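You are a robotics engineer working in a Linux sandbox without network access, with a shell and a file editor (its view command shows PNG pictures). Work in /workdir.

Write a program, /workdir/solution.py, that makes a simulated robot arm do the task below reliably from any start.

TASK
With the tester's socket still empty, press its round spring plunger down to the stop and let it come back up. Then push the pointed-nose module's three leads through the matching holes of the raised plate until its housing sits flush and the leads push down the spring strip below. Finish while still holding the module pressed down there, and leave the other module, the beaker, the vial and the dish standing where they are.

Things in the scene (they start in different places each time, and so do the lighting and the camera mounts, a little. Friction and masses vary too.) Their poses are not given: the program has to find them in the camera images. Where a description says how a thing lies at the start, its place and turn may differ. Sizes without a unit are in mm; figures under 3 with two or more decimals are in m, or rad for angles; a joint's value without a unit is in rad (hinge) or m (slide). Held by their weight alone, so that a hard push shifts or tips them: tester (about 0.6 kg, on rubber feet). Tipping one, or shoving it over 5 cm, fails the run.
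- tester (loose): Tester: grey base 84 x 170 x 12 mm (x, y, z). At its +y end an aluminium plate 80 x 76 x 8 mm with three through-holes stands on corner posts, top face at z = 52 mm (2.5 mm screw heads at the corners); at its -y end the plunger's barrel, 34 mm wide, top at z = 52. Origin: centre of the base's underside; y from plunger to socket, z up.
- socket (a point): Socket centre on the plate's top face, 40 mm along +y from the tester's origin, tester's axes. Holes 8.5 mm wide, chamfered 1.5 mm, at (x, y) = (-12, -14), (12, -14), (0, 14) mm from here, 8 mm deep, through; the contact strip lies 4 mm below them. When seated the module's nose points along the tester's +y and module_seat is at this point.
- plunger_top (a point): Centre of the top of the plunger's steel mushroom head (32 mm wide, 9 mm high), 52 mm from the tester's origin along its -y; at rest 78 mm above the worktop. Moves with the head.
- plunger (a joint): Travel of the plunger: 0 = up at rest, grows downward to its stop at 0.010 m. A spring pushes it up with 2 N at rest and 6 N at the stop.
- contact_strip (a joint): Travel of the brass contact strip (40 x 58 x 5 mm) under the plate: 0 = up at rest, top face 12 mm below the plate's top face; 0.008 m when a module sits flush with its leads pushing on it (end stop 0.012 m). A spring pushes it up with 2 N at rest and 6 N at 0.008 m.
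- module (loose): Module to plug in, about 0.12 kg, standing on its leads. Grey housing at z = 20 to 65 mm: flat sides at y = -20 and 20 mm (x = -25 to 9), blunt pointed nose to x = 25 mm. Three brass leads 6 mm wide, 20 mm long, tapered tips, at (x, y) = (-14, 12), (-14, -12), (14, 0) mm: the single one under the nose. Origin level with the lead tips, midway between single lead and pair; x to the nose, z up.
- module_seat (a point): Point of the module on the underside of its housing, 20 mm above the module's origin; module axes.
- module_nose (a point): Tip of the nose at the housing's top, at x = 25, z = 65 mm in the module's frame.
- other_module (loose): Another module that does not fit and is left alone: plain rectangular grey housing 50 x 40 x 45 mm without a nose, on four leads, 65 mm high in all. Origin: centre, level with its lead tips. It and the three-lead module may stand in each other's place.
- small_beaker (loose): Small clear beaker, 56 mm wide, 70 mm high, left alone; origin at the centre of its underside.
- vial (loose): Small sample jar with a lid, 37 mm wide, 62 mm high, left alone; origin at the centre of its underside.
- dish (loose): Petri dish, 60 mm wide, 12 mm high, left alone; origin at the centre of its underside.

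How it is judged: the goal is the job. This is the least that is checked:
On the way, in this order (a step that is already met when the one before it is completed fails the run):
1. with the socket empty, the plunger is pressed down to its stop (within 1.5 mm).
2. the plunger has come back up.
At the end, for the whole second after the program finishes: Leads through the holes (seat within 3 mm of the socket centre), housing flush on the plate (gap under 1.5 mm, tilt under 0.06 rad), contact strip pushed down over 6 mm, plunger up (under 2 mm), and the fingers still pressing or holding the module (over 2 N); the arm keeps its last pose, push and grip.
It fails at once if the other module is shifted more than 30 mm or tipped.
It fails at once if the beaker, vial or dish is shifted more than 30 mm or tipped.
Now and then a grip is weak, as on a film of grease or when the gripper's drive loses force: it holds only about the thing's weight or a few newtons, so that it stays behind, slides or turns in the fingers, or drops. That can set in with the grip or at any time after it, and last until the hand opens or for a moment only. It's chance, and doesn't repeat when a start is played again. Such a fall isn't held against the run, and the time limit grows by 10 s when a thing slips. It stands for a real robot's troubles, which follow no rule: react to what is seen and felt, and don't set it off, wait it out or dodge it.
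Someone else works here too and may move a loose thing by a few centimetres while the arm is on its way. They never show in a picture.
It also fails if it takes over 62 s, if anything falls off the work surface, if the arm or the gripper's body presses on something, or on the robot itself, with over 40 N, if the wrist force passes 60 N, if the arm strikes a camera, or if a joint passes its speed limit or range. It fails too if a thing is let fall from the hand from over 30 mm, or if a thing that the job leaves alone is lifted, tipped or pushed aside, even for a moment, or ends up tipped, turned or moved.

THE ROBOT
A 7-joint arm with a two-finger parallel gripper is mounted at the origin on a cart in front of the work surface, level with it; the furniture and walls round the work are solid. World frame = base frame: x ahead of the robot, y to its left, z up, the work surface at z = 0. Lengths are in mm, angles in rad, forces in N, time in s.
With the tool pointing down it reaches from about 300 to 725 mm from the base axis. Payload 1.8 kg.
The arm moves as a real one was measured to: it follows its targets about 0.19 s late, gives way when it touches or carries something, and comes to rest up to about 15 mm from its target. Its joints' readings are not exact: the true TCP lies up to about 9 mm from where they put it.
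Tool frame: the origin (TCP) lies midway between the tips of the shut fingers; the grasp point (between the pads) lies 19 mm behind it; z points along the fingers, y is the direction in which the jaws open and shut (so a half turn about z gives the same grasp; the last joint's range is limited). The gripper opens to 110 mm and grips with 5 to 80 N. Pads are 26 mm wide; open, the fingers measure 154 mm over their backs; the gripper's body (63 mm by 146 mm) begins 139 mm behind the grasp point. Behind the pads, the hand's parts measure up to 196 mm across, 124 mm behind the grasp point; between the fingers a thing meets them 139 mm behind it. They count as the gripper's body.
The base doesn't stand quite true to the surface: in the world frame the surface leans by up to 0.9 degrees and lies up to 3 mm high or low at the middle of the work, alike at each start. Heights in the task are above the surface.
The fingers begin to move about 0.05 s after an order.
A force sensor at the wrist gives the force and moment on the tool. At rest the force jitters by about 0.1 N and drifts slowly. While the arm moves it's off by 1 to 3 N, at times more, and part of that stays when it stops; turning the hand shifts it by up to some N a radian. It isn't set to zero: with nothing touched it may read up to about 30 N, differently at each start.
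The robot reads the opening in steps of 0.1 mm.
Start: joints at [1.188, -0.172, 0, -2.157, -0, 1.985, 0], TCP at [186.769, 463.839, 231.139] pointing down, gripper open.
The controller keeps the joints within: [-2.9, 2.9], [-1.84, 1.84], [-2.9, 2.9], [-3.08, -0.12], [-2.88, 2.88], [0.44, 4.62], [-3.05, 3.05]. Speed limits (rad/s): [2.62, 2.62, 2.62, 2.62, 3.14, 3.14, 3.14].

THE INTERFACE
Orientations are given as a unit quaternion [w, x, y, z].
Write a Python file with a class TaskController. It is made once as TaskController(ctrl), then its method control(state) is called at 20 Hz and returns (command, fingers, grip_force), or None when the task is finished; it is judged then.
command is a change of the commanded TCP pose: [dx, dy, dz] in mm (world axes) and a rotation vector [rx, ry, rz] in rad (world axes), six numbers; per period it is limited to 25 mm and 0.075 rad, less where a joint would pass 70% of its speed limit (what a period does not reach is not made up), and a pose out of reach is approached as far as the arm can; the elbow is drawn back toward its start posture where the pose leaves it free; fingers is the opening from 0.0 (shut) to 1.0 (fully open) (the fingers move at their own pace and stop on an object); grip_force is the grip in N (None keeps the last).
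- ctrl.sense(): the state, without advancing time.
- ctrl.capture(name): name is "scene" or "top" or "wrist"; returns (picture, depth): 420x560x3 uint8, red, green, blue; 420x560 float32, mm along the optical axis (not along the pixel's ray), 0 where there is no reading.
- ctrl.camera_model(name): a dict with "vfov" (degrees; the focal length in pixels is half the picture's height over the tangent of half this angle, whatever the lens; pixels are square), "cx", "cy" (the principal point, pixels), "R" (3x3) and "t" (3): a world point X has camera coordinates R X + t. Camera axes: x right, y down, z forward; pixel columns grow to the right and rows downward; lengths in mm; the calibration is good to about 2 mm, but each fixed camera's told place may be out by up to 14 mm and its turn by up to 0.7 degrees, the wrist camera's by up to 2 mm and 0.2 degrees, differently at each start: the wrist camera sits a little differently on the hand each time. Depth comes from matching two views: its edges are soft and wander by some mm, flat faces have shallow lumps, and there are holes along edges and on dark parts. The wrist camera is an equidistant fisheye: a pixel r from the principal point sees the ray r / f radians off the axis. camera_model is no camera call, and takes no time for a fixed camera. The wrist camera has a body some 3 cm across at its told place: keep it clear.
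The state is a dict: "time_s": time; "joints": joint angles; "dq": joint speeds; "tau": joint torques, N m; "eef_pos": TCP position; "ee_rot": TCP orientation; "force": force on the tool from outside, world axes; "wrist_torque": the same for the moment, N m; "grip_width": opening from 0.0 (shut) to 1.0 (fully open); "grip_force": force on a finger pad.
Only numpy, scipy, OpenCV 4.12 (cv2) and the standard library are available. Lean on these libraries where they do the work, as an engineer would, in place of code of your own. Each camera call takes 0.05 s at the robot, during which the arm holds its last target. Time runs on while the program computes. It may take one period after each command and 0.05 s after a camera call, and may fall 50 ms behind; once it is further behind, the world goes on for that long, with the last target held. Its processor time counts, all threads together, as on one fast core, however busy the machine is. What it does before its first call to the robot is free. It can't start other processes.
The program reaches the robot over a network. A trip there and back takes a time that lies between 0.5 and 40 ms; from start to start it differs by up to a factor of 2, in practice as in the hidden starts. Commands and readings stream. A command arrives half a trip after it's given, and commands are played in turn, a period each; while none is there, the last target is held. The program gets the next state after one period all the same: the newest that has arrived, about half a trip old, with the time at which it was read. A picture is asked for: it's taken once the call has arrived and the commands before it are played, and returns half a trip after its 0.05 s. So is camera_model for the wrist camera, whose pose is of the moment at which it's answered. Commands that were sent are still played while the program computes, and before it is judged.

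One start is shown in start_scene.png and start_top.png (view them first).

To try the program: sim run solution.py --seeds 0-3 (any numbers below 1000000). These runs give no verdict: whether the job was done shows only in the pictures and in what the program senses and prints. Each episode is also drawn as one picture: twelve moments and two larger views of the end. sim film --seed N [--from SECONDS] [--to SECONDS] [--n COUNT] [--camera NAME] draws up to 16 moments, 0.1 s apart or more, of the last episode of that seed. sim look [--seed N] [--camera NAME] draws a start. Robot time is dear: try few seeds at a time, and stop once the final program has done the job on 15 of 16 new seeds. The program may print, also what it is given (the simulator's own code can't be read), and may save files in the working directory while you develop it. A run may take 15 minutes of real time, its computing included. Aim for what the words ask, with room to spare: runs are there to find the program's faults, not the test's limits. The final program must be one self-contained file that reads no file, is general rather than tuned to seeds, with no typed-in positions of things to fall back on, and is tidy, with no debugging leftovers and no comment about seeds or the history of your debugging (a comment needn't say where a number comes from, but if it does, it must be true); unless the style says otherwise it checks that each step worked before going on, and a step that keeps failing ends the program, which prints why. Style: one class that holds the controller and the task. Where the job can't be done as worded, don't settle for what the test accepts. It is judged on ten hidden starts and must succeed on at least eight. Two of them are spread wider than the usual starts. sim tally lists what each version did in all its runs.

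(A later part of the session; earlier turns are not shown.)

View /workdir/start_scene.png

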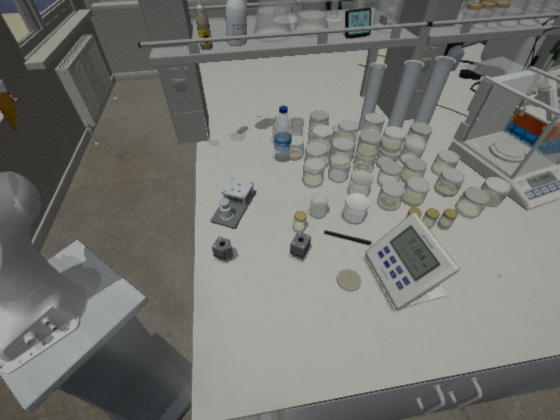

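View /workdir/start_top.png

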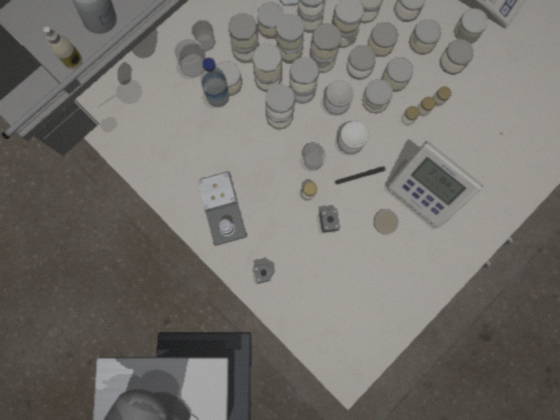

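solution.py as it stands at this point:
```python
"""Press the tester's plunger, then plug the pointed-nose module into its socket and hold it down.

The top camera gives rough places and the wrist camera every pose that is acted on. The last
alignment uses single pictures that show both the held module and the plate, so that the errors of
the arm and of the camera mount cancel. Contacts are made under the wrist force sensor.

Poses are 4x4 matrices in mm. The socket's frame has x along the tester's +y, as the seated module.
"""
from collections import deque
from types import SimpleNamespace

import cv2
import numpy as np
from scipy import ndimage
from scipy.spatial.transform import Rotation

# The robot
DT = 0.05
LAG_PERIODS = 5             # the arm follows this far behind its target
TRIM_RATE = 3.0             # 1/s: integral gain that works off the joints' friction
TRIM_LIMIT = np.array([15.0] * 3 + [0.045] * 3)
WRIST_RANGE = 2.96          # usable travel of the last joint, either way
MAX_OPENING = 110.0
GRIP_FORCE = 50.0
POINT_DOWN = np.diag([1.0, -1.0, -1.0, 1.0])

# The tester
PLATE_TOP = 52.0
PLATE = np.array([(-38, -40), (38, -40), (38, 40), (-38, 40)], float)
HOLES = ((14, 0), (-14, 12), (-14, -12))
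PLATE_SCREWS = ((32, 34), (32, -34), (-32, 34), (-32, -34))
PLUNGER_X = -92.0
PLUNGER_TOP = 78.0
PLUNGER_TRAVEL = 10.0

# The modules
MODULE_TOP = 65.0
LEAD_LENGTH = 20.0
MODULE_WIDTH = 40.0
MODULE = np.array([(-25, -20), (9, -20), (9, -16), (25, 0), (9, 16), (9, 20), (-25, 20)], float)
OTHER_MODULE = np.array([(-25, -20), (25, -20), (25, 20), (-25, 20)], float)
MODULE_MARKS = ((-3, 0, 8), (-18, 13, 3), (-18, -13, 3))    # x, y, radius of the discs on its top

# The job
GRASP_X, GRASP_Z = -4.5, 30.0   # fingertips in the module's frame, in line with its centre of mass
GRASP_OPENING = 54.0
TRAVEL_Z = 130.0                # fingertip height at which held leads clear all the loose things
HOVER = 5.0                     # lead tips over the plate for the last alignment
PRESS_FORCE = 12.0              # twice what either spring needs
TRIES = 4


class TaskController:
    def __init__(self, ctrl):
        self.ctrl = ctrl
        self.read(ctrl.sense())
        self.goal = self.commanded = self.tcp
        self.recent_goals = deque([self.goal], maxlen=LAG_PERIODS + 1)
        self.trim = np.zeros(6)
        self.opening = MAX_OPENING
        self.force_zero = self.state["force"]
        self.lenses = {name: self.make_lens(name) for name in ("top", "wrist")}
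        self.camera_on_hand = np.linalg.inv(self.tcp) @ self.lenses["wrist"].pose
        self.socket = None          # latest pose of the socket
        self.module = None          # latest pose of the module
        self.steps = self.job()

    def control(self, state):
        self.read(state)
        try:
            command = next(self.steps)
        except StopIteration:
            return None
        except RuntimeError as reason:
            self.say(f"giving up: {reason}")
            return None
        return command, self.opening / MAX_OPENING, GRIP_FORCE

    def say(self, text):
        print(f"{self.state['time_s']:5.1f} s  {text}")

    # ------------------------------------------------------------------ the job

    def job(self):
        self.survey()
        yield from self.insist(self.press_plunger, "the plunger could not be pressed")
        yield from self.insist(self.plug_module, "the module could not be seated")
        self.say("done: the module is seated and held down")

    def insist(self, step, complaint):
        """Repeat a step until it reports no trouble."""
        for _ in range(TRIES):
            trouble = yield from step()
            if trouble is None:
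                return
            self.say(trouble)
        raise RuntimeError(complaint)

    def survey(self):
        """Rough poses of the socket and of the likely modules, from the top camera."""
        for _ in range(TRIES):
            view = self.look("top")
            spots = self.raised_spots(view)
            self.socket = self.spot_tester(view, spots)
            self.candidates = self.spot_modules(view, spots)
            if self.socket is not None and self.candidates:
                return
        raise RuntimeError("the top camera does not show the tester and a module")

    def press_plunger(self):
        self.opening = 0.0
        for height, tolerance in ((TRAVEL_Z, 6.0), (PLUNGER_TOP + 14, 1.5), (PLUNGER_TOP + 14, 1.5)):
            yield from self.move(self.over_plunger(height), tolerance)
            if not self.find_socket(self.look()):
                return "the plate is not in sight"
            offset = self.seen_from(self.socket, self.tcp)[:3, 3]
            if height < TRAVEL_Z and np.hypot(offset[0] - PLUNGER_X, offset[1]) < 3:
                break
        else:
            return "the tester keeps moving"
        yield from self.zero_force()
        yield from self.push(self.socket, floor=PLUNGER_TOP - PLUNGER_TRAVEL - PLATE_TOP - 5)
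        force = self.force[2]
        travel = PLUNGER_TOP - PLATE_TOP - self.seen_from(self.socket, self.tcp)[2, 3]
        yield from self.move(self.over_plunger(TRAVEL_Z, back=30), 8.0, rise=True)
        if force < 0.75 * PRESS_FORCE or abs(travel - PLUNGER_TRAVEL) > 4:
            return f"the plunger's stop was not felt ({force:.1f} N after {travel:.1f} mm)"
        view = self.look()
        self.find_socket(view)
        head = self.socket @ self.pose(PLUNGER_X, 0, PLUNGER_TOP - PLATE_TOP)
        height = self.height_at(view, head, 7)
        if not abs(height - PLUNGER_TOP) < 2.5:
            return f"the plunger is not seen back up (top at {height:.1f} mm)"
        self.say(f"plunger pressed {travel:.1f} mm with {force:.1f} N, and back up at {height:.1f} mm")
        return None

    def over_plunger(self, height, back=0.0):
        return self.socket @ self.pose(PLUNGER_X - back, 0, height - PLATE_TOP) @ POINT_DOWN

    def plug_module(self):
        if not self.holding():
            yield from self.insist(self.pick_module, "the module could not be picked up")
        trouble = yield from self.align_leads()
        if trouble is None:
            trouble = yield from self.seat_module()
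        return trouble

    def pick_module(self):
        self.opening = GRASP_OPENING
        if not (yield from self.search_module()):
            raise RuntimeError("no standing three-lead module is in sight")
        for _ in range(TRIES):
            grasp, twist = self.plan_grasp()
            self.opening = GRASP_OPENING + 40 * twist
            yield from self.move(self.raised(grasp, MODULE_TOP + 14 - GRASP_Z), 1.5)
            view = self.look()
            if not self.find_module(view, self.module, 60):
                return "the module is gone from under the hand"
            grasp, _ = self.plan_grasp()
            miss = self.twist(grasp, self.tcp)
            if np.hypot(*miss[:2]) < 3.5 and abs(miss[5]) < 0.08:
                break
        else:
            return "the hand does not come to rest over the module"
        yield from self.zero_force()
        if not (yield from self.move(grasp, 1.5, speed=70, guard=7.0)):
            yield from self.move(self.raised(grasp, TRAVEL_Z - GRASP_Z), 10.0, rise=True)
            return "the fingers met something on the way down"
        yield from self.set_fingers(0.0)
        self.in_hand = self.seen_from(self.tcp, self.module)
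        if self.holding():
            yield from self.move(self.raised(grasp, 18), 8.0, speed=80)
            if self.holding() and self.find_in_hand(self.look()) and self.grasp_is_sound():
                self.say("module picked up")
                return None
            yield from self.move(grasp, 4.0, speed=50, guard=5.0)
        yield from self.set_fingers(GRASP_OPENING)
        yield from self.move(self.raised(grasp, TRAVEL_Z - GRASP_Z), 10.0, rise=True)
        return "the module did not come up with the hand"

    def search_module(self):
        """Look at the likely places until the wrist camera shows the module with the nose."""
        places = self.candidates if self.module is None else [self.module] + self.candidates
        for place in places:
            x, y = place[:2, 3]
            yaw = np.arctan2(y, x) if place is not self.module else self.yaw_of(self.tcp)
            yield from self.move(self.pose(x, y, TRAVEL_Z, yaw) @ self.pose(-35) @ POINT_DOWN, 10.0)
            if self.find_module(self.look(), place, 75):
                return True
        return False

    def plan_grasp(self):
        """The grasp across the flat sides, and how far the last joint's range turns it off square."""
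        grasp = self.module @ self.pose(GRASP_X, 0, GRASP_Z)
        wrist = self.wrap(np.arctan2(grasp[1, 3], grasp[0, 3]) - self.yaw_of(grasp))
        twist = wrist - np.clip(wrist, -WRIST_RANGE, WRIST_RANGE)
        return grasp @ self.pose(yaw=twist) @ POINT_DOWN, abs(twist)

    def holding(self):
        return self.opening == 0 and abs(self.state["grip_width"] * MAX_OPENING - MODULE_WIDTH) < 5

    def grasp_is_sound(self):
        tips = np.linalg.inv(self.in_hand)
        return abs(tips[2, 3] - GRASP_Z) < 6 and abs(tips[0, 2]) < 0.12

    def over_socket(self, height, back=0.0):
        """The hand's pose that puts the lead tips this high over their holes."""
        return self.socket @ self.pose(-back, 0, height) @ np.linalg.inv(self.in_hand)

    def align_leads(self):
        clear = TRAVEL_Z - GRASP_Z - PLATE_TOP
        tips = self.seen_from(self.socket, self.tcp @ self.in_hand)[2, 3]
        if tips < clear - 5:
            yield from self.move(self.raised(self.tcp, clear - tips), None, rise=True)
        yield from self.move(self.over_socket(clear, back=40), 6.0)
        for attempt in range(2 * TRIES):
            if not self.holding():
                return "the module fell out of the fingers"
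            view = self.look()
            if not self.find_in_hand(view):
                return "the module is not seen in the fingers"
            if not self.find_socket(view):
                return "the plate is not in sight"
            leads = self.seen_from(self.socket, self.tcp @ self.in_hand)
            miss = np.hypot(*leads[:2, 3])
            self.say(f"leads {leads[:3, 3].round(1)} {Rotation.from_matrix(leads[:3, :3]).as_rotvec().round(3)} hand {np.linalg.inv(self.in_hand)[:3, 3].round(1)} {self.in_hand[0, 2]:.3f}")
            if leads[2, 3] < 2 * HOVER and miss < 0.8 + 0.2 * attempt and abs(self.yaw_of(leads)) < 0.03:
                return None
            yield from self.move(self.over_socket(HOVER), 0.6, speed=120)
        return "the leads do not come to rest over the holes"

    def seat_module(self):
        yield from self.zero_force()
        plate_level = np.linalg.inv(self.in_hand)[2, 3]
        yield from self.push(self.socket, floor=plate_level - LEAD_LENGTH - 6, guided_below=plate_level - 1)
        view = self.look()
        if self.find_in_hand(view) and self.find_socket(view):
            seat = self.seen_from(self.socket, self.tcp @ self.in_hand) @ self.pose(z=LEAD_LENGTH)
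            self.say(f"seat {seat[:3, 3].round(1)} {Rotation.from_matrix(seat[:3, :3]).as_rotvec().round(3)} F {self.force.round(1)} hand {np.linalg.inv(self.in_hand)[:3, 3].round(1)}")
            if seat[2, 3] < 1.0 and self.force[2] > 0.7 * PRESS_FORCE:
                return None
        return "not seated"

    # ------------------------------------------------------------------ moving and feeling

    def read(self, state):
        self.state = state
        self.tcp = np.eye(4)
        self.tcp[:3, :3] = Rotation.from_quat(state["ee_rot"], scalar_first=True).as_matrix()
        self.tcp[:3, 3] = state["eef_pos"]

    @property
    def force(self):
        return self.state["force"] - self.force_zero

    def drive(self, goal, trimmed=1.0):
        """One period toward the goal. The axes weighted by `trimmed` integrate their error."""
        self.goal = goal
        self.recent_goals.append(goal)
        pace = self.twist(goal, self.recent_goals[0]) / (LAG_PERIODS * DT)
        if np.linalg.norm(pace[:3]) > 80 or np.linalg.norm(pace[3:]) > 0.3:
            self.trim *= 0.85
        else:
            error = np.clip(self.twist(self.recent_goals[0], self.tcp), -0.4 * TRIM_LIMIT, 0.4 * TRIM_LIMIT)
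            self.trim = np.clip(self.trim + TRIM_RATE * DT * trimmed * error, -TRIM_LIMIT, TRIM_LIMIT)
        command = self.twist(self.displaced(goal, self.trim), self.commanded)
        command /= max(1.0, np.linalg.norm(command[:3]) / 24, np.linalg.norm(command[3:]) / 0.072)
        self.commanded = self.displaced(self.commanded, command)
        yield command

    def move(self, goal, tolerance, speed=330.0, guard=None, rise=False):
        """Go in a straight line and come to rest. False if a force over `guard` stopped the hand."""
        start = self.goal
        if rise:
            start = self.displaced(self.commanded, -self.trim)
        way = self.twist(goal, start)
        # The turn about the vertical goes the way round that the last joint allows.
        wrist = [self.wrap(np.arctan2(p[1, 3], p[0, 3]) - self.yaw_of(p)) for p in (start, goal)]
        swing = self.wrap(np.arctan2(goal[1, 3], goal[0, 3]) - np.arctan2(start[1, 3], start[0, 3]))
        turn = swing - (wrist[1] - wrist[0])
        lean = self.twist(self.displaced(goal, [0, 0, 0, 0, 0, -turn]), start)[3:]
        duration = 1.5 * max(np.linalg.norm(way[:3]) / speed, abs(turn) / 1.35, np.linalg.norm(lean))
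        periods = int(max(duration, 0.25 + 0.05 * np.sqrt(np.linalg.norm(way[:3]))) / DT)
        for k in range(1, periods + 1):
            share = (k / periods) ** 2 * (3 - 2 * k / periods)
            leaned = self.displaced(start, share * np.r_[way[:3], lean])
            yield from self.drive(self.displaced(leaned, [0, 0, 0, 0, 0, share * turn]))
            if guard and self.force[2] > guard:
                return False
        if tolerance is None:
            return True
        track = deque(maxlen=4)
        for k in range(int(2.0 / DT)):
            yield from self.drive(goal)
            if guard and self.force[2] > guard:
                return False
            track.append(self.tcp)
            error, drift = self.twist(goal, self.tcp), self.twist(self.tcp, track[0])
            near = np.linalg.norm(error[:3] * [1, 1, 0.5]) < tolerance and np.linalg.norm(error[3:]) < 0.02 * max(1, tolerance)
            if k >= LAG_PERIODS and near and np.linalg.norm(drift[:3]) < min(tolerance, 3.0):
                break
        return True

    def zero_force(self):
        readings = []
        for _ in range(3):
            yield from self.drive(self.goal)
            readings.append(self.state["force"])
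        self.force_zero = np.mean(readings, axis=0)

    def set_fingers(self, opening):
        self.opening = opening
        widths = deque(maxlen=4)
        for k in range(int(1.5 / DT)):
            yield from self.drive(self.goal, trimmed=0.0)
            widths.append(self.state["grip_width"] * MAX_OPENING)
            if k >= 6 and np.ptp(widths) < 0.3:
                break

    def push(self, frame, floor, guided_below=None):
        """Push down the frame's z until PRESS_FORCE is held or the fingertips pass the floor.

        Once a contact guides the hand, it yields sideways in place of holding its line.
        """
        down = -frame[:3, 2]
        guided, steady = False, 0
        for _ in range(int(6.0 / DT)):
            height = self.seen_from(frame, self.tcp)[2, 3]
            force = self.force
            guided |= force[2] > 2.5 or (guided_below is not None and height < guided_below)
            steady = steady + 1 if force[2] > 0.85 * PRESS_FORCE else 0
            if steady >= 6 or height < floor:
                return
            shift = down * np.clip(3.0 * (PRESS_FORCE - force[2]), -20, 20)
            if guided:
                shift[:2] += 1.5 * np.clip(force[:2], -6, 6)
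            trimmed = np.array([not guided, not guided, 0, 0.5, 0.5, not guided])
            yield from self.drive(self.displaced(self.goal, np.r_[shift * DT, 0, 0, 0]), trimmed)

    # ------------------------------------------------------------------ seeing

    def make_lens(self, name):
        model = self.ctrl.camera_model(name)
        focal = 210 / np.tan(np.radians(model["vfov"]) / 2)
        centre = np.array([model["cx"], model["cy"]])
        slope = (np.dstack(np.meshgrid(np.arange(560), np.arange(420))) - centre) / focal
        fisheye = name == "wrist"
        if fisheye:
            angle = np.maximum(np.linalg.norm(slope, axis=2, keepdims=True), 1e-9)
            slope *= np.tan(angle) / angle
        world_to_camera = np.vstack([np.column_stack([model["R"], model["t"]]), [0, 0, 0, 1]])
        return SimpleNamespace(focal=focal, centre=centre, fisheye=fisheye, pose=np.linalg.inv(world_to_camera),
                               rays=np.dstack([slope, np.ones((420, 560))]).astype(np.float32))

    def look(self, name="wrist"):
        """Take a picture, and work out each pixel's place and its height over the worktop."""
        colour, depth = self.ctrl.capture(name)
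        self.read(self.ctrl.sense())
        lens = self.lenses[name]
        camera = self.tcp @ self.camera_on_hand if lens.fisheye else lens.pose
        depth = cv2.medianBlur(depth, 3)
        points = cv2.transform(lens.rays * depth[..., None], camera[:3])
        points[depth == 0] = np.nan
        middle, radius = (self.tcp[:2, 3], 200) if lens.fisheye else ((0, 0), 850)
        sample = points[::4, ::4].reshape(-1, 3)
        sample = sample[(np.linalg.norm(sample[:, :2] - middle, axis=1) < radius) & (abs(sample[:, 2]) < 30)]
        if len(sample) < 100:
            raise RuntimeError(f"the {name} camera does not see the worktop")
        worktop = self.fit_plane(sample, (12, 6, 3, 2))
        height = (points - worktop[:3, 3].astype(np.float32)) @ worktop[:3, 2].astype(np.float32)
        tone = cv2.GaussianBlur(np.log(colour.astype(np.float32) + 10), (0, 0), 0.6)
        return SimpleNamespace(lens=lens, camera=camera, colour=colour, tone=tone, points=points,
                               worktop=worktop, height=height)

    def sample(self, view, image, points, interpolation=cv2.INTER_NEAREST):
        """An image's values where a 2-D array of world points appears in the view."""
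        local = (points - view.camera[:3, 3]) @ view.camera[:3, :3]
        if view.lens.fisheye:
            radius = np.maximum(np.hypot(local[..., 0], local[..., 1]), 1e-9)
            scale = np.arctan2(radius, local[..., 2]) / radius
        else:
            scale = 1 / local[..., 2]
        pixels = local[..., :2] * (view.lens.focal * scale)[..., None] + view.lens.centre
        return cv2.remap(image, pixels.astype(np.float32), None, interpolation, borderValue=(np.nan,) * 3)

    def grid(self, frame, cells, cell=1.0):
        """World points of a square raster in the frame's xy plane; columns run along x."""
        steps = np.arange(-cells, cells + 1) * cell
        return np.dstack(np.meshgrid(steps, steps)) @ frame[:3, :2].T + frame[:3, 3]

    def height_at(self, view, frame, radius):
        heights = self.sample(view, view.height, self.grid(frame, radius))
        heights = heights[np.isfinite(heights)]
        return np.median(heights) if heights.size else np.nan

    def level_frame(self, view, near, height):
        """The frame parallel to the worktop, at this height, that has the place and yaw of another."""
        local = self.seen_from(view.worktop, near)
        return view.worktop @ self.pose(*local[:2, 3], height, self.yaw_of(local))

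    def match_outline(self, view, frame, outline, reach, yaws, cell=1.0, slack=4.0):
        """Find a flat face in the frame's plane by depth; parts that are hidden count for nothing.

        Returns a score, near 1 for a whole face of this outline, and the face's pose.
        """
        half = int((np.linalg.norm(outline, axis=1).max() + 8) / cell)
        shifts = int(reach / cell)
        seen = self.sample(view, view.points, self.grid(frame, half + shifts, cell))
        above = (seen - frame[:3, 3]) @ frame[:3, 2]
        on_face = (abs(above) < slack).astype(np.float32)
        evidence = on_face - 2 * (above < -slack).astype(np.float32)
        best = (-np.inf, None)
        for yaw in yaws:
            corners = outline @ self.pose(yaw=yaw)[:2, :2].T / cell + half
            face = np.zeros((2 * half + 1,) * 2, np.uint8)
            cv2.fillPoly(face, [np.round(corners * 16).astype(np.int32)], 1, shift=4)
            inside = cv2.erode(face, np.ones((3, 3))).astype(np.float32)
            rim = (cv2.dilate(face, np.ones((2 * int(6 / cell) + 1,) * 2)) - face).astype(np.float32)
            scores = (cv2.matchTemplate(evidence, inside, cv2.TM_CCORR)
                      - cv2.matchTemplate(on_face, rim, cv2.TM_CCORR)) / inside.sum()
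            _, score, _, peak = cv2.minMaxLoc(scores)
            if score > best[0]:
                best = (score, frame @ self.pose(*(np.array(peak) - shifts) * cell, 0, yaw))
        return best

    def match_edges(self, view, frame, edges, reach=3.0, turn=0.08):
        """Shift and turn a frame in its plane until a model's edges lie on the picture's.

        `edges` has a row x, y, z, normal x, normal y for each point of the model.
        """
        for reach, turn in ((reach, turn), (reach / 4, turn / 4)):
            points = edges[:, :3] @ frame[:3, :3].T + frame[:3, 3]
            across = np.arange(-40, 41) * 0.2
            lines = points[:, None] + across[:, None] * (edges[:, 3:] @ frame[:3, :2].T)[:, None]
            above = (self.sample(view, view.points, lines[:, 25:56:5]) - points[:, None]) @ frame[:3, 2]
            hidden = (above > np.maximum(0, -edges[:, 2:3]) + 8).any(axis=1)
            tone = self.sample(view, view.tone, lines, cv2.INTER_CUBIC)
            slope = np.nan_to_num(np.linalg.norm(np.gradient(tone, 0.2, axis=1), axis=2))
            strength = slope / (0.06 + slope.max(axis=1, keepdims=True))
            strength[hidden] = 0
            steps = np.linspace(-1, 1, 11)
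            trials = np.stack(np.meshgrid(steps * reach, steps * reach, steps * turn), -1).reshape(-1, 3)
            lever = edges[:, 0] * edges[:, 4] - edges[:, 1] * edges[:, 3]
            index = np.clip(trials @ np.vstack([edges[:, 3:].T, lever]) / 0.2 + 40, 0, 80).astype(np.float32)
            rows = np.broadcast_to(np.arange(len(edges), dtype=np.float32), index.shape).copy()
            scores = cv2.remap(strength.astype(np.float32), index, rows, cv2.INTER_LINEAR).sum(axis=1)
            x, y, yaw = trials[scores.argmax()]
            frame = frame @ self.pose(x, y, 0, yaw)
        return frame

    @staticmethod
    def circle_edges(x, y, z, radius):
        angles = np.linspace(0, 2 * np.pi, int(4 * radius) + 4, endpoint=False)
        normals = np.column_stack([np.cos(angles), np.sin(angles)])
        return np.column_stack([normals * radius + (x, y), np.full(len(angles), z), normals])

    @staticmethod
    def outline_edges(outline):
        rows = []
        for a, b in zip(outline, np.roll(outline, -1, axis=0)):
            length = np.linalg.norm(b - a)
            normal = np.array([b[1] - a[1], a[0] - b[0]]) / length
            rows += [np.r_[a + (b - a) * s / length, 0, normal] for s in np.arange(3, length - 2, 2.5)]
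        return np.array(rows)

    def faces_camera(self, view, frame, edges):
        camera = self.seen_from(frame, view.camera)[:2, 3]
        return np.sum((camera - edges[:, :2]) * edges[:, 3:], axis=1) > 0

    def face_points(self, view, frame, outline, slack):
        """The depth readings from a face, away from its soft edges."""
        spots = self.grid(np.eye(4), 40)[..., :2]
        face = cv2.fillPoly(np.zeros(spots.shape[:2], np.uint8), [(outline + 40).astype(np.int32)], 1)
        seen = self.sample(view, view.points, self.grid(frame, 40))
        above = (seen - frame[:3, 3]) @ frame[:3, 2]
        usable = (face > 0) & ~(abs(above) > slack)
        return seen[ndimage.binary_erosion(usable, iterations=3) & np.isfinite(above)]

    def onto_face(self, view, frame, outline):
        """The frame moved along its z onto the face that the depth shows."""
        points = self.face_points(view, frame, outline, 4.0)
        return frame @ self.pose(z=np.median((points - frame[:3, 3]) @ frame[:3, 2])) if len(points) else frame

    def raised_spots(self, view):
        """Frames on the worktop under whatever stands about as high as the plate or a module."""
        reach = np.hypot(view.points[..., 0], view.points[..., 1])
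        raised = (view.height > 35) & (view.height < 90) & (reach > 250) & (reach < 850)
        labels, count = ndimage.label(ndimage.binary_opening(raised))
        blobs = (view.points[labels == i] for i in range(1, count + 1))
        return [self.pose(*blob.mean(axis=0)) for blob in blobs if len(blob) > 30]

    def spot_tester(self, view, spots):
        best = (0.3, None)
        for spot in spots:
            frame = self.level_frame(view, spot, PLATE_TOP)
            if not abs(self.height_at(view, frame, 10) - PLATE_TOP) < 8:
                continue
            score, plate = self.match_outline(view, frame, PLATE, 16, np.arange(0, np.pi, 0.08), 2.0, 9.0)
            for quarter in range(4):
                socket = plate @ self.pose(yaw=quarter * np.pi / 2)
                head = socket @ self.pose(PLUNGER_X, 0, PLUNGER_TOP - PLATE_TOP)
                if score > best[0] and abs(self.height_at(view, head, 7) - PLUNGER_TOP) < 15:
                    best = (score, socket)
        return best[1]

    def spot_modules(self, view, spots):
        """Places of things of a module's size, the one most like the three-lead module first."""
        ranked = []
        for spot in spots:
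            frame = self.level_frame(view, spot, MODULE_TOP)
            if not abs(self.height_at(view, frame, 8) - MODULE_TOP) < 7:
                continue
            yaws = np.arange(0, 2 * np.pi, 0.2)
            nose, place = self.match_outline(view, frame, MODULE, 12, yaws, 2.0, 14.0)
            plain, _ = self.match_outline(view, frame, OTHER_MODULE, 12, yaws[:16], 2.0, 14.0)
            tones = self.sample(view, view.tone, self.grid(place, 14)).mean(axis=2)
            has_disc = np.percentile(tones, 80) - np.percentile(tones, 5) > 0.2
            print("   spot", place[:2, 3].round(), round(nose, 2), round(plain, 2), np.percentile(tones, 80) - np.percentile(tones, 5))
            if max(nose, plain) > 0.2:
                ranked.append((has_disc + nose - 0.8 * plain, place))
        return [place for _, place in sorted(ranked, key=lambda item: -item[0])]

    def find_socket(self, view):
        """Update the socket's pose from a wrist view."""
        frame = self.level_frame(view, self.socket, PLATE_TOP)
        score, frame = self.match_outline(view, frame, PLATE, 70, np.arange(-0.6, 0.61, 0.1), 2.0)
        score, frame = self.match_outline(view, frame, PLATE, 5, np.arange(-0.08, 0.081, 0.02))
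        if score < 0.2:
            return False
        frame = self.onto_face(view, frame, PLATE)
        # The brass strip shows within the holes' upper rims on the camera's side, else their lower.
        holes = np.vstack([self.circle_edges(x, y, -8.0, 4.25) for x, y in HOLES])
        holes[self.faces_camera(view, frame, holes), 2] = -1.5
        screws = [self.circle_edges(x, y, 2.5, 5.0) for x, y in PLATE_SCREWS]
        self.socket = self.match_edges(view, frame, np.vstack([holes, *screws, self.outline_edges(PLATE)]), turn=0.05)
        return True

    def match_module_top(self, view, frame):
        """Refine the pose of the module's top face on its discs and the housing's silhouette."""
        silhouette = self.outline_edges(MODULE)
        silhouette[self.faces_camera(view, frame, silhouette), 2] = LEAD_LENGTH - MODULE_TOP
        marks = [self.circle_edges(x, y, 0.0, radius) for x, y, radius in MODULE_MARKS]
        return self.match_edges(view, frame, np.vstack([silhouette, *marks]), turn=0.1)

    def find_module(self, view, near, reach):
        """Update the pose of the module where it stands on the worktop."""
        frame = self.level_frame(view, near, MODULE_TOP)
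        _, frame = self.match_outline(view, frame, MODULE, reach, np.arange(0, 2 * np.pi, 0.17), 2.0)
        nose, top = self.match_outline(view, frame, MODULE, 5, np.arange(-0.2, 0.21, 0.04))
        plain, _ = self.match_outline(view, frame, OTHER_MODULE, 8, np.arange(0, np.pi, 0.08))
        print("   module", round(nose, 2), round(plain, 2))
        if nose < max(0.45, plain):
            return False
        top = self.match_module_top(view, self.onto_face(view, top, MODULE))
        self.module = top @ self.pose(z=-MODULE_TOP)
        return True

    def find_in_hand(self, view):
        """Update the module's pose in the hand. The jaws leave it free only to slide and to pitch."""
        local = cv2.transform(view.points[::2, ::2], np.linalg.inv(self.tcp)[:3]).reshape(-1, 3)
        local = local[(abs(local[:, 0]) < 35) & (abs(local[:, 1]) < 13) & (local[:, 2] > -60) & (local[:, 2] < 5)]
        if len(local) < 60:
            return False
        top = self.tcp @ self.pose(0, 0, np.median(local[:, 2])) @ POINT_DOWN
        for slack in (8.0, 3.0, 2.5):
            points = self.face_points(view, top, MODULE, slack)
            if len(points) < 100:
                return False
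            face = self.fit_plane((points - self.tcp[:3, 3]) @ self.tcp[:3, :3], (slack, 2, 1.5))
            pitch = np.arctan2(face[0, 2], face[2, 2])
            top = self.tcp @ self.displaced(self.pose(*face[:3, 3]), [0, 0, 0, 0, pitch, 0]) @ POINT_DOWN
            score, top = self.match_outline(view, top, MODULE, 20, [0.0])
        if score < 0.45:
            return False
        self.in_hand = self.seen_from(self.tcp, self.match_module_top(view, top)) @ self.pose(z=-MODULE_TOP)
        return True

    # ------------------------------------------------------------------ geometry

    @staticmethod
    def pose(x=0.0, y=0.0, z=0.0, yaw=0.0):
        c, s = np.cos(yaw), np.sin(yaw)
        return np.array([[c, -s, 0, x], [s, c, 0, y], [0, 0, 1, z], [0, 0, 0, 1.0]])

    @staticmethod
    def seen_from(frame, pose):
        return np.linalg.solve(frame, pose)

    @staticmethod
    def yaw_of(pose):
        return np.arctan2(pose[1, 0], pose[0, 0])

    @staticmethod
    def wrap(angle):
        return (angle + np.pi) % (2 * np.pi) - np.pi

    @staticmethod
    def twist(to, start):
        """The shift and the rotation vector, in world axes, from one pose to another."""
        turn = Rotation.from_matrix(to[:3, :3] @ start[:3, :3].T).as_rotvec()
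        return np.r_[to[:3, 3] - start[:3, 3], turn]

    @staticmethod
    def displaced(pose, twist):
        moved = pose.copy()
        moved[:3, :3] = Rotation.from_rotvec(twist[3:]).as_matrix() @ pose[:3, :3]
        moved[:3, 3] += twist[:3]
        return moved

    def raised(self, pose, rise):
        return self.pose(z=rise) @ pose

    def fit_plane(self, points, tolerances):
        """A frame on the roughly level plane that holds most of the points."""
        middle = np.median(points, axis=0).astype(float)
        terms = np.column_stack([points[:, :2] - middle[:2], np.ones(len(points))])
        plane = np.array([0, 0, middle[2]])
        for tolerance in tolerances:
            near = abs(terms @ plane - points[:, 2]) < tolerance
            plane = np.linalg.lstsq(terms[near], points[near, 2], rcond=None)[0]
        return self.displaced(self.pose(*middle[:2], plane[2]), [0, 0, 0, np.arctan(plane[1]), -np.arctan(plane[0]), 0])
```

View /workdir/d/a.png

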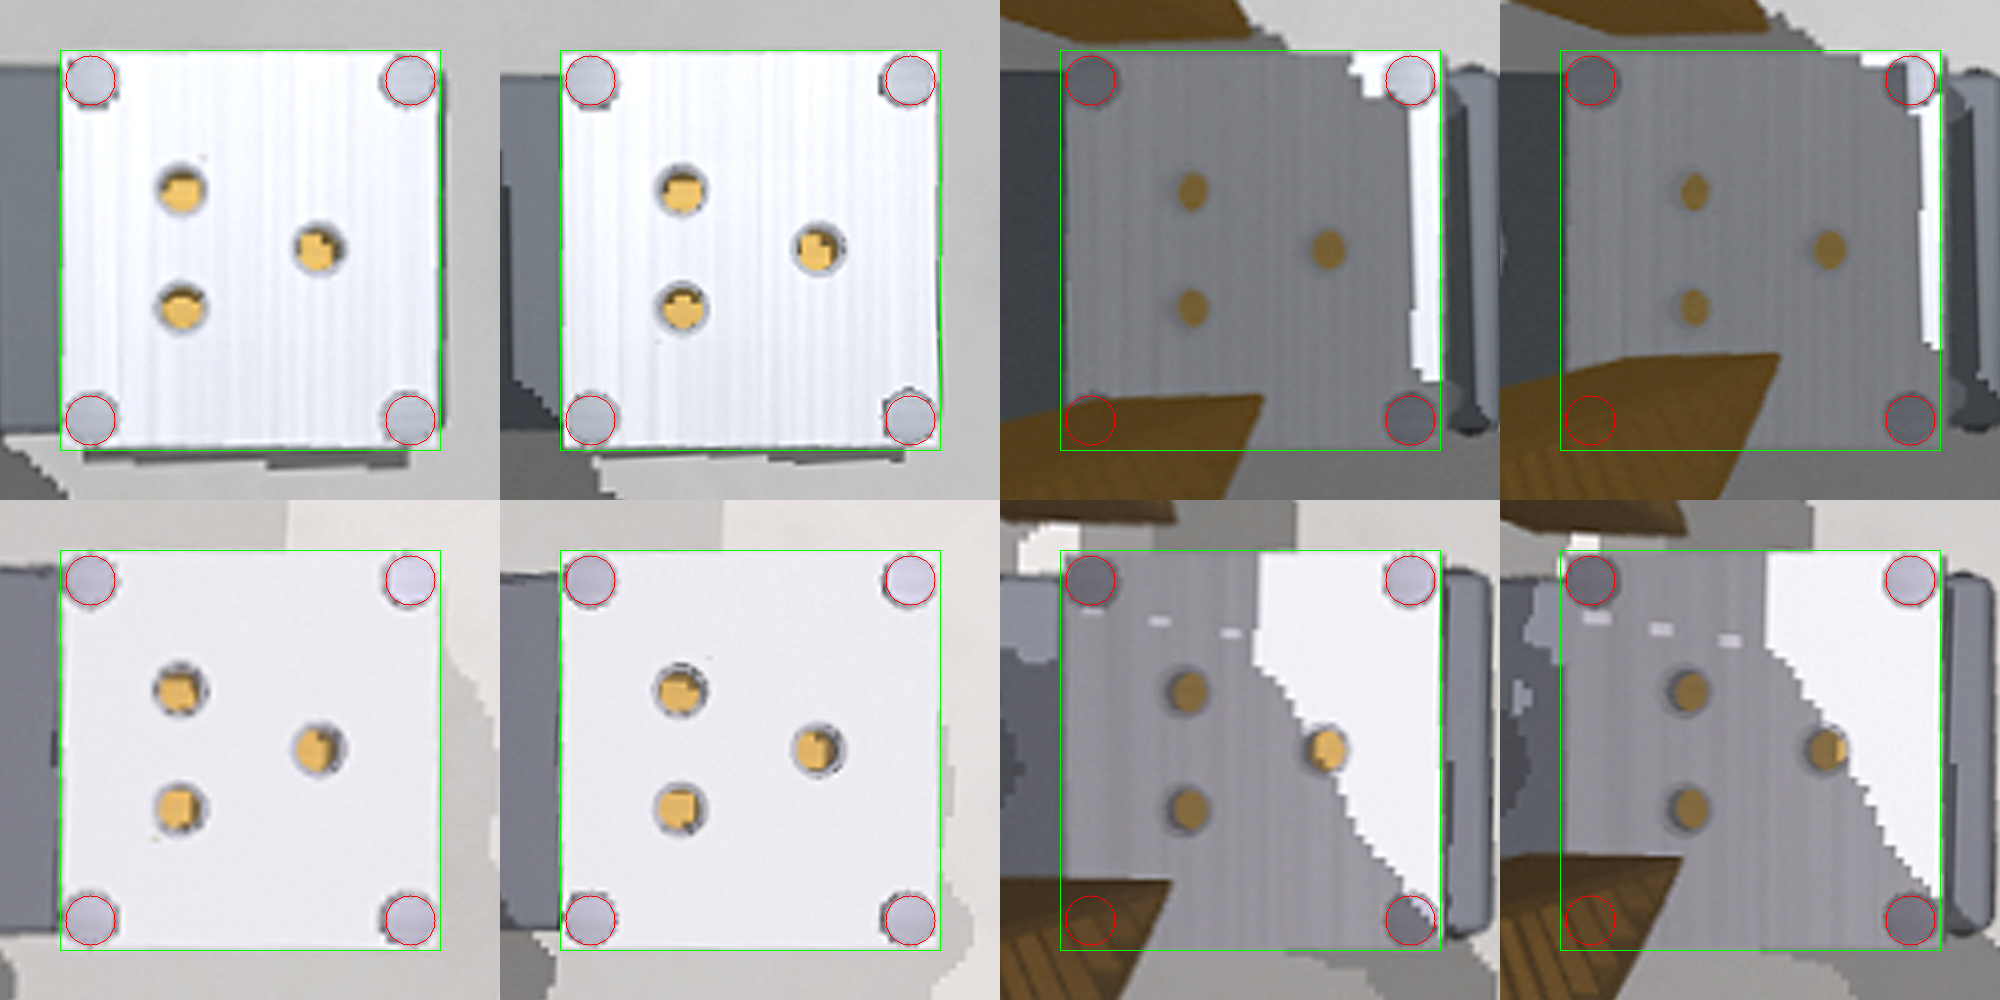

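```bash
cd /workdir; cat > ed.py <<'E'
import re
def sub(a,b,new,f='solution.py'):
    s=open(f).read();i=s.index(a);j=s.index(b,i) if b else len(s);open(f,'w').write(s[:i]+new+s[j:])
def rep(a,new,f='solution.py'):
    s=open(f).read();assert s.count(a)==1,(a,s.count(a));open(f,'w').write(s.replace(a,new))
E
cat > e1.py <<'E'
from ed import *
sub("    def raised_spots","    def find_socket",'''    def raised_spots(self, view):
        """The things within reach that stand about as high as the plate, the plunger or a module."""
        labels, _ = ndimage.label(ndimage.binary_opening(ndimage.binary_closing(view.height > 35)))
        spots = []
        for label, box in enumerate(ndimage.find_objects(labels), 1):
            blob = (labels[box] == label) & np.isfinite(view.height[box])
            heights, points = view.height[box][blob], view.points[box][blob]
            if len(heights) < 40:
                continue
            top = np.percentile(heights, 75)
            middle = points[heights > top - 8].mean(axis=0)
            area = cv2.contourArea(cv2.convexHull(points[:, :2].copy()))
            if top < 90 and 250 < np.hypot(*middle[:2]) < 850:
                spots.append(SimpleNamespace(pose=self.pose(*middle), top=top, area=area))
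        return spots

    def spot_tester(self, view, spots):
        """The socket's pose from the pair of things that best fits the plate and the plunger."""
        best = (4.0, None)
        for plate, head in permutations(spots, 2):
            x, y = plate.pose[:2, 3] - head.pose[:2, 3]
            misfit = np.linalg.norm([(plate.top - PLATE_TOP) / 4, (plate.area - 6000) / 900,
                                     (head.top - PLUNGER_TOP + 4) / 7, (head.area - 1000) / 600,
                                     (np.hypot(x, y) + PLUNGER_X) / 6])
            if misfit < best[0]:
                best = (misfit, self.level_frame(view, plate.pose @ self.pose(yaw=np.arctan2(y, x)), PLATE_TOP))
        print("   tester", best[0])
        return best[1]

    def spot_modules(self, view, spots):
        """Places of things of a module's size, the one most like the three-lead module first."""
        ranked = []
        for spot in spots:
            if abs(spot.top - MODULE_TOP) > 7 or not 900 < spot.area < 3800:
                continue
            frame = self.level_frame(view, spot.pose, MODULE_TOP)
            yaws = np.arange(0, 2 * np.pi, 0.2)
            nose, place = self.match_outline(view, frame, MODULE, 12, yaws, 2.0, 14.0)
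            plain, _ = self.match_outline(view, frame, OTHER_MODULE, 12, yaws[:16], 2.0, 14.0)
            tones = self.sample(view, view.tone, self.grid(place, 14)).mean(axis=2)
            has_disc = np.percentile(tones, 80) - np.percentile(tones, 5) > 0.35
            print("   spot", place[:2, 3].round(), round(nose, 2), round(plain, 2), round(spot.area), round(np.percentile(tones, 80) - np.percentile(tones, 5), 2))
            ranked.append((has_disc + nose - plain, place))
        return [place for _, place in sorted(ranked, key=lambda item: -item[0])]

''')
rep("from collections import deque\n","from collections import deque\nfrom itertools import permutations\n")
E
python3 e1.py; python3 off.py
```

View /workdir/d/a.png

```text
   tester 0.3939703246946964
   spot [ 466. -533.] 0.75 0.35 1498 0.77
   spot [ 418. -237.] 0.73 0.7 2030 0.7
[ 603.57 -108.17   53.3 ] 0.4678945499828864 [array([ 465.83, -532.78]), array([ 418.38, -237.28])] 0.08284396000000005
   tester 0.6221654849393656
   spot [ 598. -359.] -0.22 -0.61 1103 0.2
   spot [ 422. -195.] 0.83 0.82 1961 0.86
   spot [ 407. -296.] 0.41 -0.01 1322 0.88
[ 678.84 -142.7    62.72] 0.03100877349346165 [array([ 407.11, -295.82]), array([ 422.2 , -194.64]), array([ 597.89, -358.57])] 0.10900105999999998
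   tester 0.4000441476378086
   spot [ 569. -394.] 0.06 -0.37 1190 0.16
   spot [ 462. -201.] 0.77 0.7 1882 0.86
   spot [ 456. -466.] 0.73 0.33 1641 0.94
[ 653.01 -201.76   56.32] -0.003944302846343531 [array([ 456.18, -465.65]), array([ 462.02, -201.  ]), array([ 569.38, -394.21])] 0.11002089000000015
   tester 0.7812706848179086
   spot [ 578. -417.] -0.26 -0.64 1100 0.17
   spot [ 503. -347.] 0.78 0.42 1830 0.94
   spot [ 413. -213.] 0.48 0.49 2040 0.93
[ 644.1  -167.54   53.61] 0.715222507319484 [array([ 502.65, -346.9 ]), array([ 413.07, -212.5 ]), array([ 577.88, -417.36])] 0.10867000000000004
   tester 0.19586993502348804
   spot [ 575. -351.] -0.12 -0.53 1094 0.28
   spot [ 508. -322.] 0.88 0.84 2083 0.82
   spot [ 446. -375.] 0.74 0.27 1697 0.85
[ 674.57 -185.81   43.93] 0.1735226971635836 [array([ 445.75, -375.4 ]), array([ 508.45, -321.61]), array([ 575.44, -350.84])] 0.10915582000000001
   tester 0.5567462821285204
   spot [ 551. -419.] 0.03 -0.4 1241 0.23
   spot [ 426. -391.] 0.7 0.23 1517 0.88
   spot [ 382. -245.] 0.64 0.56 1925 0.95
[696.55 -69.4   43.93] 0.018503296951035895 [array([ 426.  , -390.86]), array([ 382.07, -245.42]), array([ 551.29, -418.9 ])] 0.10934308999999987
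   tester 0.4000441476378086
   spot [ 569. -394.] 0.06 -0.37 1190 0.16
   spot [ 462. -201.] 0.77 0.7 1882 0.86
   spot [ 456. -466.] 0.73 0.33 1641 0.94
True [ 645.42 -208.1    62.32] -0.024 0.07235916999999992
True [ 645.77 -205.81   61.7 ] -0.006 0.18699986000000002
True [ 646.61 -207.21   61.97] -0.009 0.19156395999999987
True [ 646.62 -206.61   61.8 ] -0.009 0.19114672999999982
   module 0.73 0.76
False 0.2872716799999999
   module 0.82 0.82
False 0.16335431999999983
   module 0.79 0.26
True 0.08349748000000012
[ 452.52 -478.48    6.5 ] 1.6365916647662688
   module 0.78 0.35
True 0.08085039999999966
[ 453.   -477.47    5.91] 1.642168205360113
   module 0.84 0.41
True 0.08152349000000036
[ 452.88 -478.32    6.31] 1.6532982886649255
   module 0.84 0.31
True 0.07660566000000024
[ 453.03 -478.47    6.18] 1.643972970205707
   tester 0.5567462821285204
   spot [ 551. -419.] 0.03 -0.4 1241 0.23
   spot [ 426. -391.] 0.7 0.23 1517 0.88
   spot [ 382. -245.] 0.64 0.56 1925 0.95
True [711.93 -77.96  60.39] 0.029 0.06463638000000005
True [711.71 -75.42  60.25] 0.036 0.17259694000000003
True [711.77 -76.97  60.12] 0.041 0.18965809
True [711.74 -76.37  60.08] 0.041 0.17489702999999945
   module 0.94 0.45
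True 0.29794553999999973
[ 438.6  -406.06    2.78] 0.5396527737705658
   module 0.91 0.38
True 0.08732559999999978
[ 439.54 -404.45    2.79] 0.5346855472945611
   module 0.74 0.91
False 0.0703423600000006
   module 0.78 0.87
False 0.06993825999999981
   module 0.81 0.85
False 0.06527260899999998
   module 0.78 0.86
False 0.0695248399999997
```

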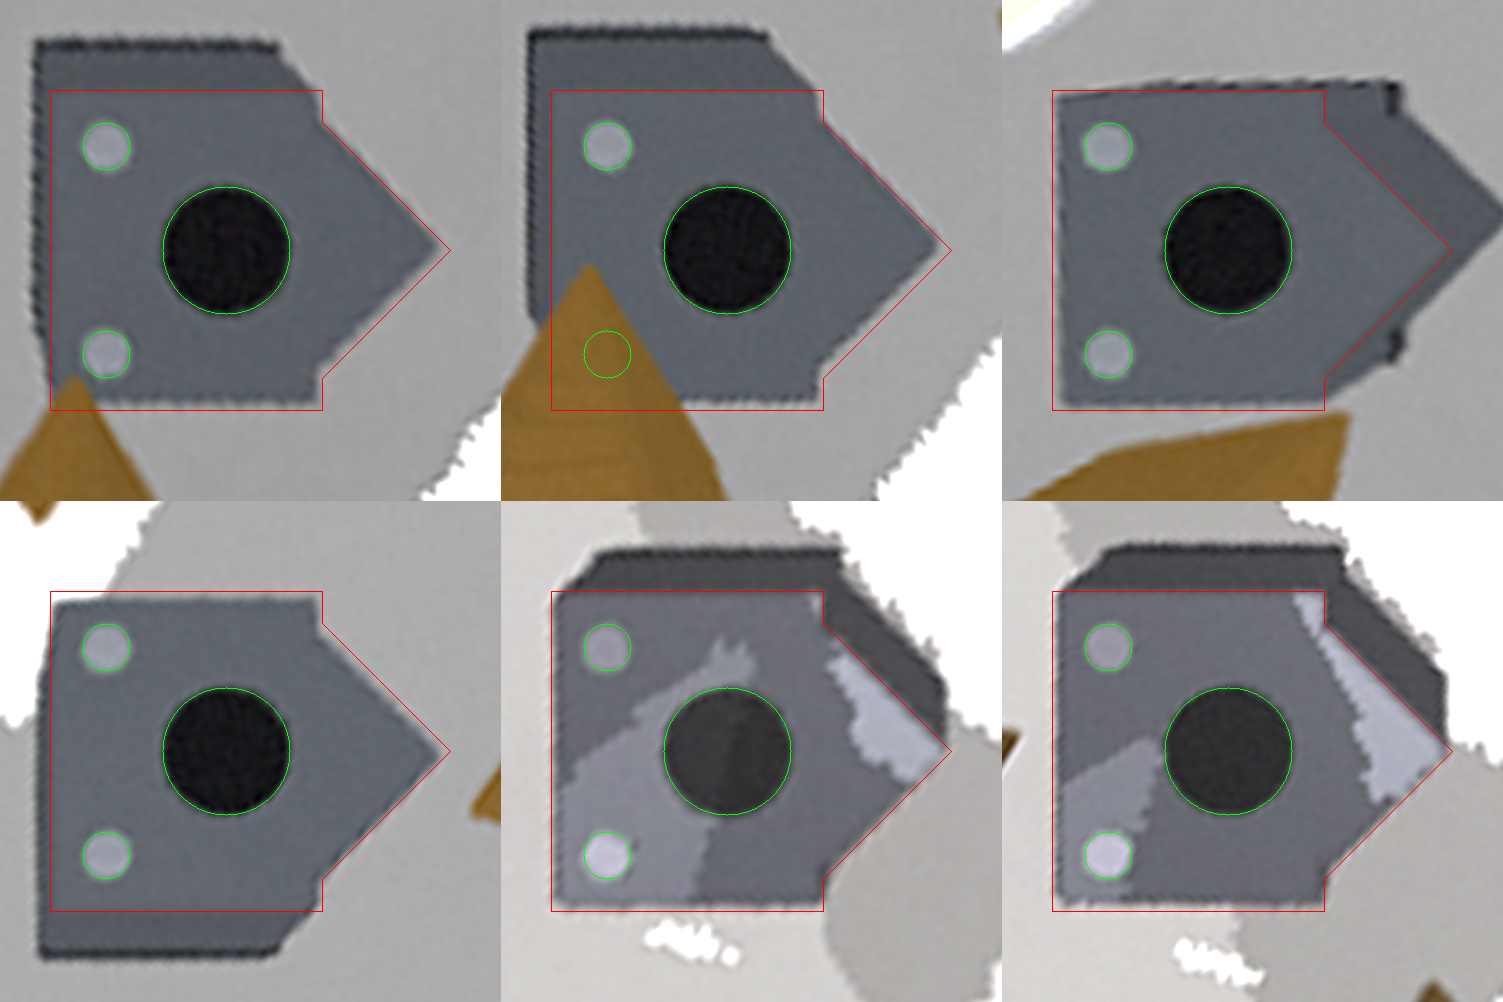

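```bash
cd /workdir; cat > e2.py <<'E'
from ed import *
rep("self.circle_edges(x, y, 0.0, radius) for","self.circle_edges(x, y, 1.0, radius) for")
rep("if nose < max(0.45, plain):","if nose < max(0.45, plain + 0.2):")
E
python3 e2.py
cat > mk.sh <<'E'
cp solution.py dev.py; cat >> dev.py <<'X'

import pickle, os
_Base = TaskController
class TaskController(_Base):
    def __init__(s, c):
        s.log = []; s.shots = []; s.said=[]; outer = s
        class W:
            def sense(_): return c.sense()
            def camera_model(_, n):
                m = c.camera_model(n); outer.models[n] = m; return m
            def capture(_, n):
                p = c.capture(n); outer.shots.append((n, p, c.sense(), getattr(outer,'socket',None), getattr(outer,'module',None))); return p
        s.models = {}; s.first = c.sense()
        super().__init__(W())
    def say(s,t):
        s.said.append(t); super().say(t)
    def control(s, st):
        try: r = super().control(st)
        except Exception:
            s.dump(); raise
        s.log.append((st, s.goal, s.trim.copy(), s.force_zero, s.opening))
        if r is None or (st['time_s']>60 and len(s.log)%100==0): s.dump()
        return r
    def dump(s):
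        p=s.models['top']['t']; name='d/r%d.pkl' % (abs(p[0]*1000)%100000); print(name)
        pickle.dump(dict(log=s.log, shots=s.shots, models=s.models, first=s.first), open(name, 'wb'))
X
E
sh mk.sh; sim run dev.py --seeds 0-2
```

```text
seed 0: ran (35.28 s, 0.4 s of it while the program computed)
  peaks (forces smoothed over 0.04 s; joint_speed as a share of its limit): {'wrist_N': 12.72, 'joint_speed': 0.55}
  printed:
       tester 0.3891990039157335
       spot [ 463. -204.] 0.82 0.67 2060 0.87
       spot [ 455. -474.] 0.82 0.51 1720 0.9
     10.4 s  plunger pressed 12.1 mm with 12.0 N, and back up at 77.6 mm
       module 0.89 0.35
       module 0.83 0.31
       module 0.84 0.3
     24.0 s  module picked up
     26.9 s  leads [-39.   -0.3  45. ] [0.001 0.013 0.007] hand [-4.8 -0.1 29.7] 0.011
     29.7 s  leads [ 2.  -3.5  4.8] [-0.004 -0.005  0.001] hand [-4.7 -0.2 29.7] 0.011
     30.7 s  leads [-0.1 -0.2  4. ] [ 0.001  0.    -0.013] hand [-4.7 -0.1 29.8] 0.011
     33.9 s  seat [-1.6  0.3 -0.1] [ 0.     0.005 -0.011] F [-1.7  0.3 11.5] hand [-4.5 -0.1 29.6]
     33.9 s  done: the module is seated and held down
    d/r75785.pkl
seed 1: ran (61.78 s, 0.53 s of it while the program computed)
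  peaks (forces smoothed over 0.04 s; joint_speed as a share of its limit): {'wrist_N': 12.78, 'joint_speed': 0.44}
  printed:
       tester 0.5911228830491447
       spot [ 575. -422.] -0.08 -0.45 1192 0.17
       spot [ 503. -348.] 0.74 0.37 1751 0.94
       spot [ 417. -208.] 0.84 0.59 1799 0.98
     11.2 s  plunger pressed 10.2 mm with 12.1 N, and back up at 78.1 mm
       module 0.89 0.37
       module 0.93 0.4
     21.5 s  module picked up
     23.9 s  leads [-43.6  -1.9  47.4] [0.005 0.008 0.006] hand [-6.1 -2.  30.4] 0.003
     26.7 s  leads [-1.4 -2.2  3.5] [-0.003  0.002  0.   ] hand [-6.  -2.  30.4] 0.003
     29.1 s  leads [ 1.3 -1.6  5.4] [-0.003 -0.003  0.003] hand [-6.  -2.  30.4] 0.002
     29.8 s  leads [0.  0.  5.3] [ 0.001  0.004 -0.008] hand [-6.  -2.  30.4] 0.006
     32.0 s  seat [-2.7  4.3 19.4] [ 0.009  0.009 -0.01 ] F [-4.   1.  12.9] hand [-6.1 -1.9 30.3]
     32.0 s  not seated
     33.9 s  leads [-41.5   2.8  48.8] [ 0.007 -0.004  0.007] hand [-6.2 -2.  30.4] 0.001
     36.7 s  leads [ 0.6 -3.7  4.2] [-0.008 -0.002  0.012] hand [-6.2 -2.1 30.4] 0.001
     39.1 s  leads [-0.3 -0.6  5.7] [-0.001  0.004 -0.021] hand [-6.  -1.9 30.4] 0.003
     41.3 s  seat [-3.4  4.5 19.4] [ 0.007  0.012 -0.011] F [-3.7  1.4 13.1] hand [-6.  -2.  30.3]
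     41.3 s  not seated
     43.2 s  leads [-42.6   2.2  48.9] [0.005 0.007 0.008] hand [-6.  -2.  30.3] 0.008
     46.0 s  leads [ 0.6 -3.2  3.9] [-0.006 -0.004 -0.008] hand [-6.1 -2.  30.3] 0.006
     48.0 s  leads [ 0.6 -0.3  5.3] [-0.001 -0.002 -0.001] hand [-6.1 -2.  30.4] 0.002
     50.2 s  seat [-2.7  3.3 19.1] [0.006 0.006 0.003] F [-2.4  1.3 12.3] hand [-6.  -2.  30.3]
     50.2 s  not seated
     52.2 s  leads [-43.5   2.   48.9] [ 0.004  0.007 -0.005] hand [-6.  -2.  30.4] 0.004
     55.0 s  leads [ 0.9 -2.8  3.9] [-0.007 -0.003  0.011] hand [-6.  -2.  30.4] 0.004
     56.7 s  leads [-0.1 -0.5  5.6] [-0.001  0.002 -0.014] hand [-6.1 -1.9 30.4] 0.005
     60.4 s  seat [-1.   0.7  0.1] [-0.003 -0.    -0.005] F [-0.9  0.8 11.5] hand [-6.1 -2.  30.3]
     60.4 s  done: the module is seated and held down
    d/r74976.pkl
seed 2: ran (39.53 s, 0.38 s of it while the program computed)
  peaks (forces smoothed over 0.04 s; joint_speed as a share of its limit): {'wrist_N': 13.28, 'joint_speed': 0.45}; upsets: ['module was moved 19 mm at 11.0 s']
  printed:
       tester 0.4000283475180439
       spot [ 601. -362.] -0.0 -0.44 1120 0.11
       spot [ 424. -191.] 0.73 0.8 1982 0.86
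       spot [ 412. -300.] 0.44 0.02 1355 0.92
     10.4 s  plunger pressed 8.9 mm with 12.3 N, and back up at 78.4 mm
       module 0.91 0.4
       module 0.96 0.45
     18.9 s  module picked up
     21.6 s  leads [-38.   -4.4  48.1] [ 0.     0.006 -0.024] hand [-4.8 -0.2 29.3] 0.011
     24.4 s  leads [ 0.9 -3.6  4. ] [-0.009  0.001  0.002] hand [-4.7 -0.2 29.3] 0.013
     26.8 s  leads [ 1.4 -0.2  5.8] [ 0.    -0.005 -0.003] hand [-4.8 -0.2 29.4] 0.009
     27.4 s  leads [-0.6  0.3  5.3] [ 0.001  0.004 -0.   ] hand [-4.5 -0.2 29.3] 0.013
     29.5 s  seat [-5.3  1.1 19.5] [0.003 0.014 0.005] F [-3.5  0.9 12.9] hand [-4.6 -0.1 29.3]
     29.5 s  not seated
     31.3 s  leads [-43.5   3.5  47.7] [-0.001  0.007 -0.009] hand [-4.8 -0.2 29.3] 0.014
     34.1 s  leads [ 2.4 -1.   4.3] [-0.    -0.007 -0.004] hand [-4.5 -0.2 29.3] 0.015
     35.0 s  leads [0.  0.5 4.2] [ 0.002 -0.001  0.002] hand [-4.6 -0.2 29.3] 0.012
     38.1 s  seat [-1.1  0.6  0.2] [0.001 0.003 0.01 ] F [-2.4  0.6 12.3] hand [-4.6 -0.2 29.3]
     38.1 s  done: the module is seated and held down
    d/r71165.pkl
seed 0 drawn, picture: /workdir/pics/film_11_0.png
seed 1 drawn, picture: /workdir/pics/film_11_1.png
seed 2 drawn, picture: /workdir/pics/film_11_2.png
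3 run
```

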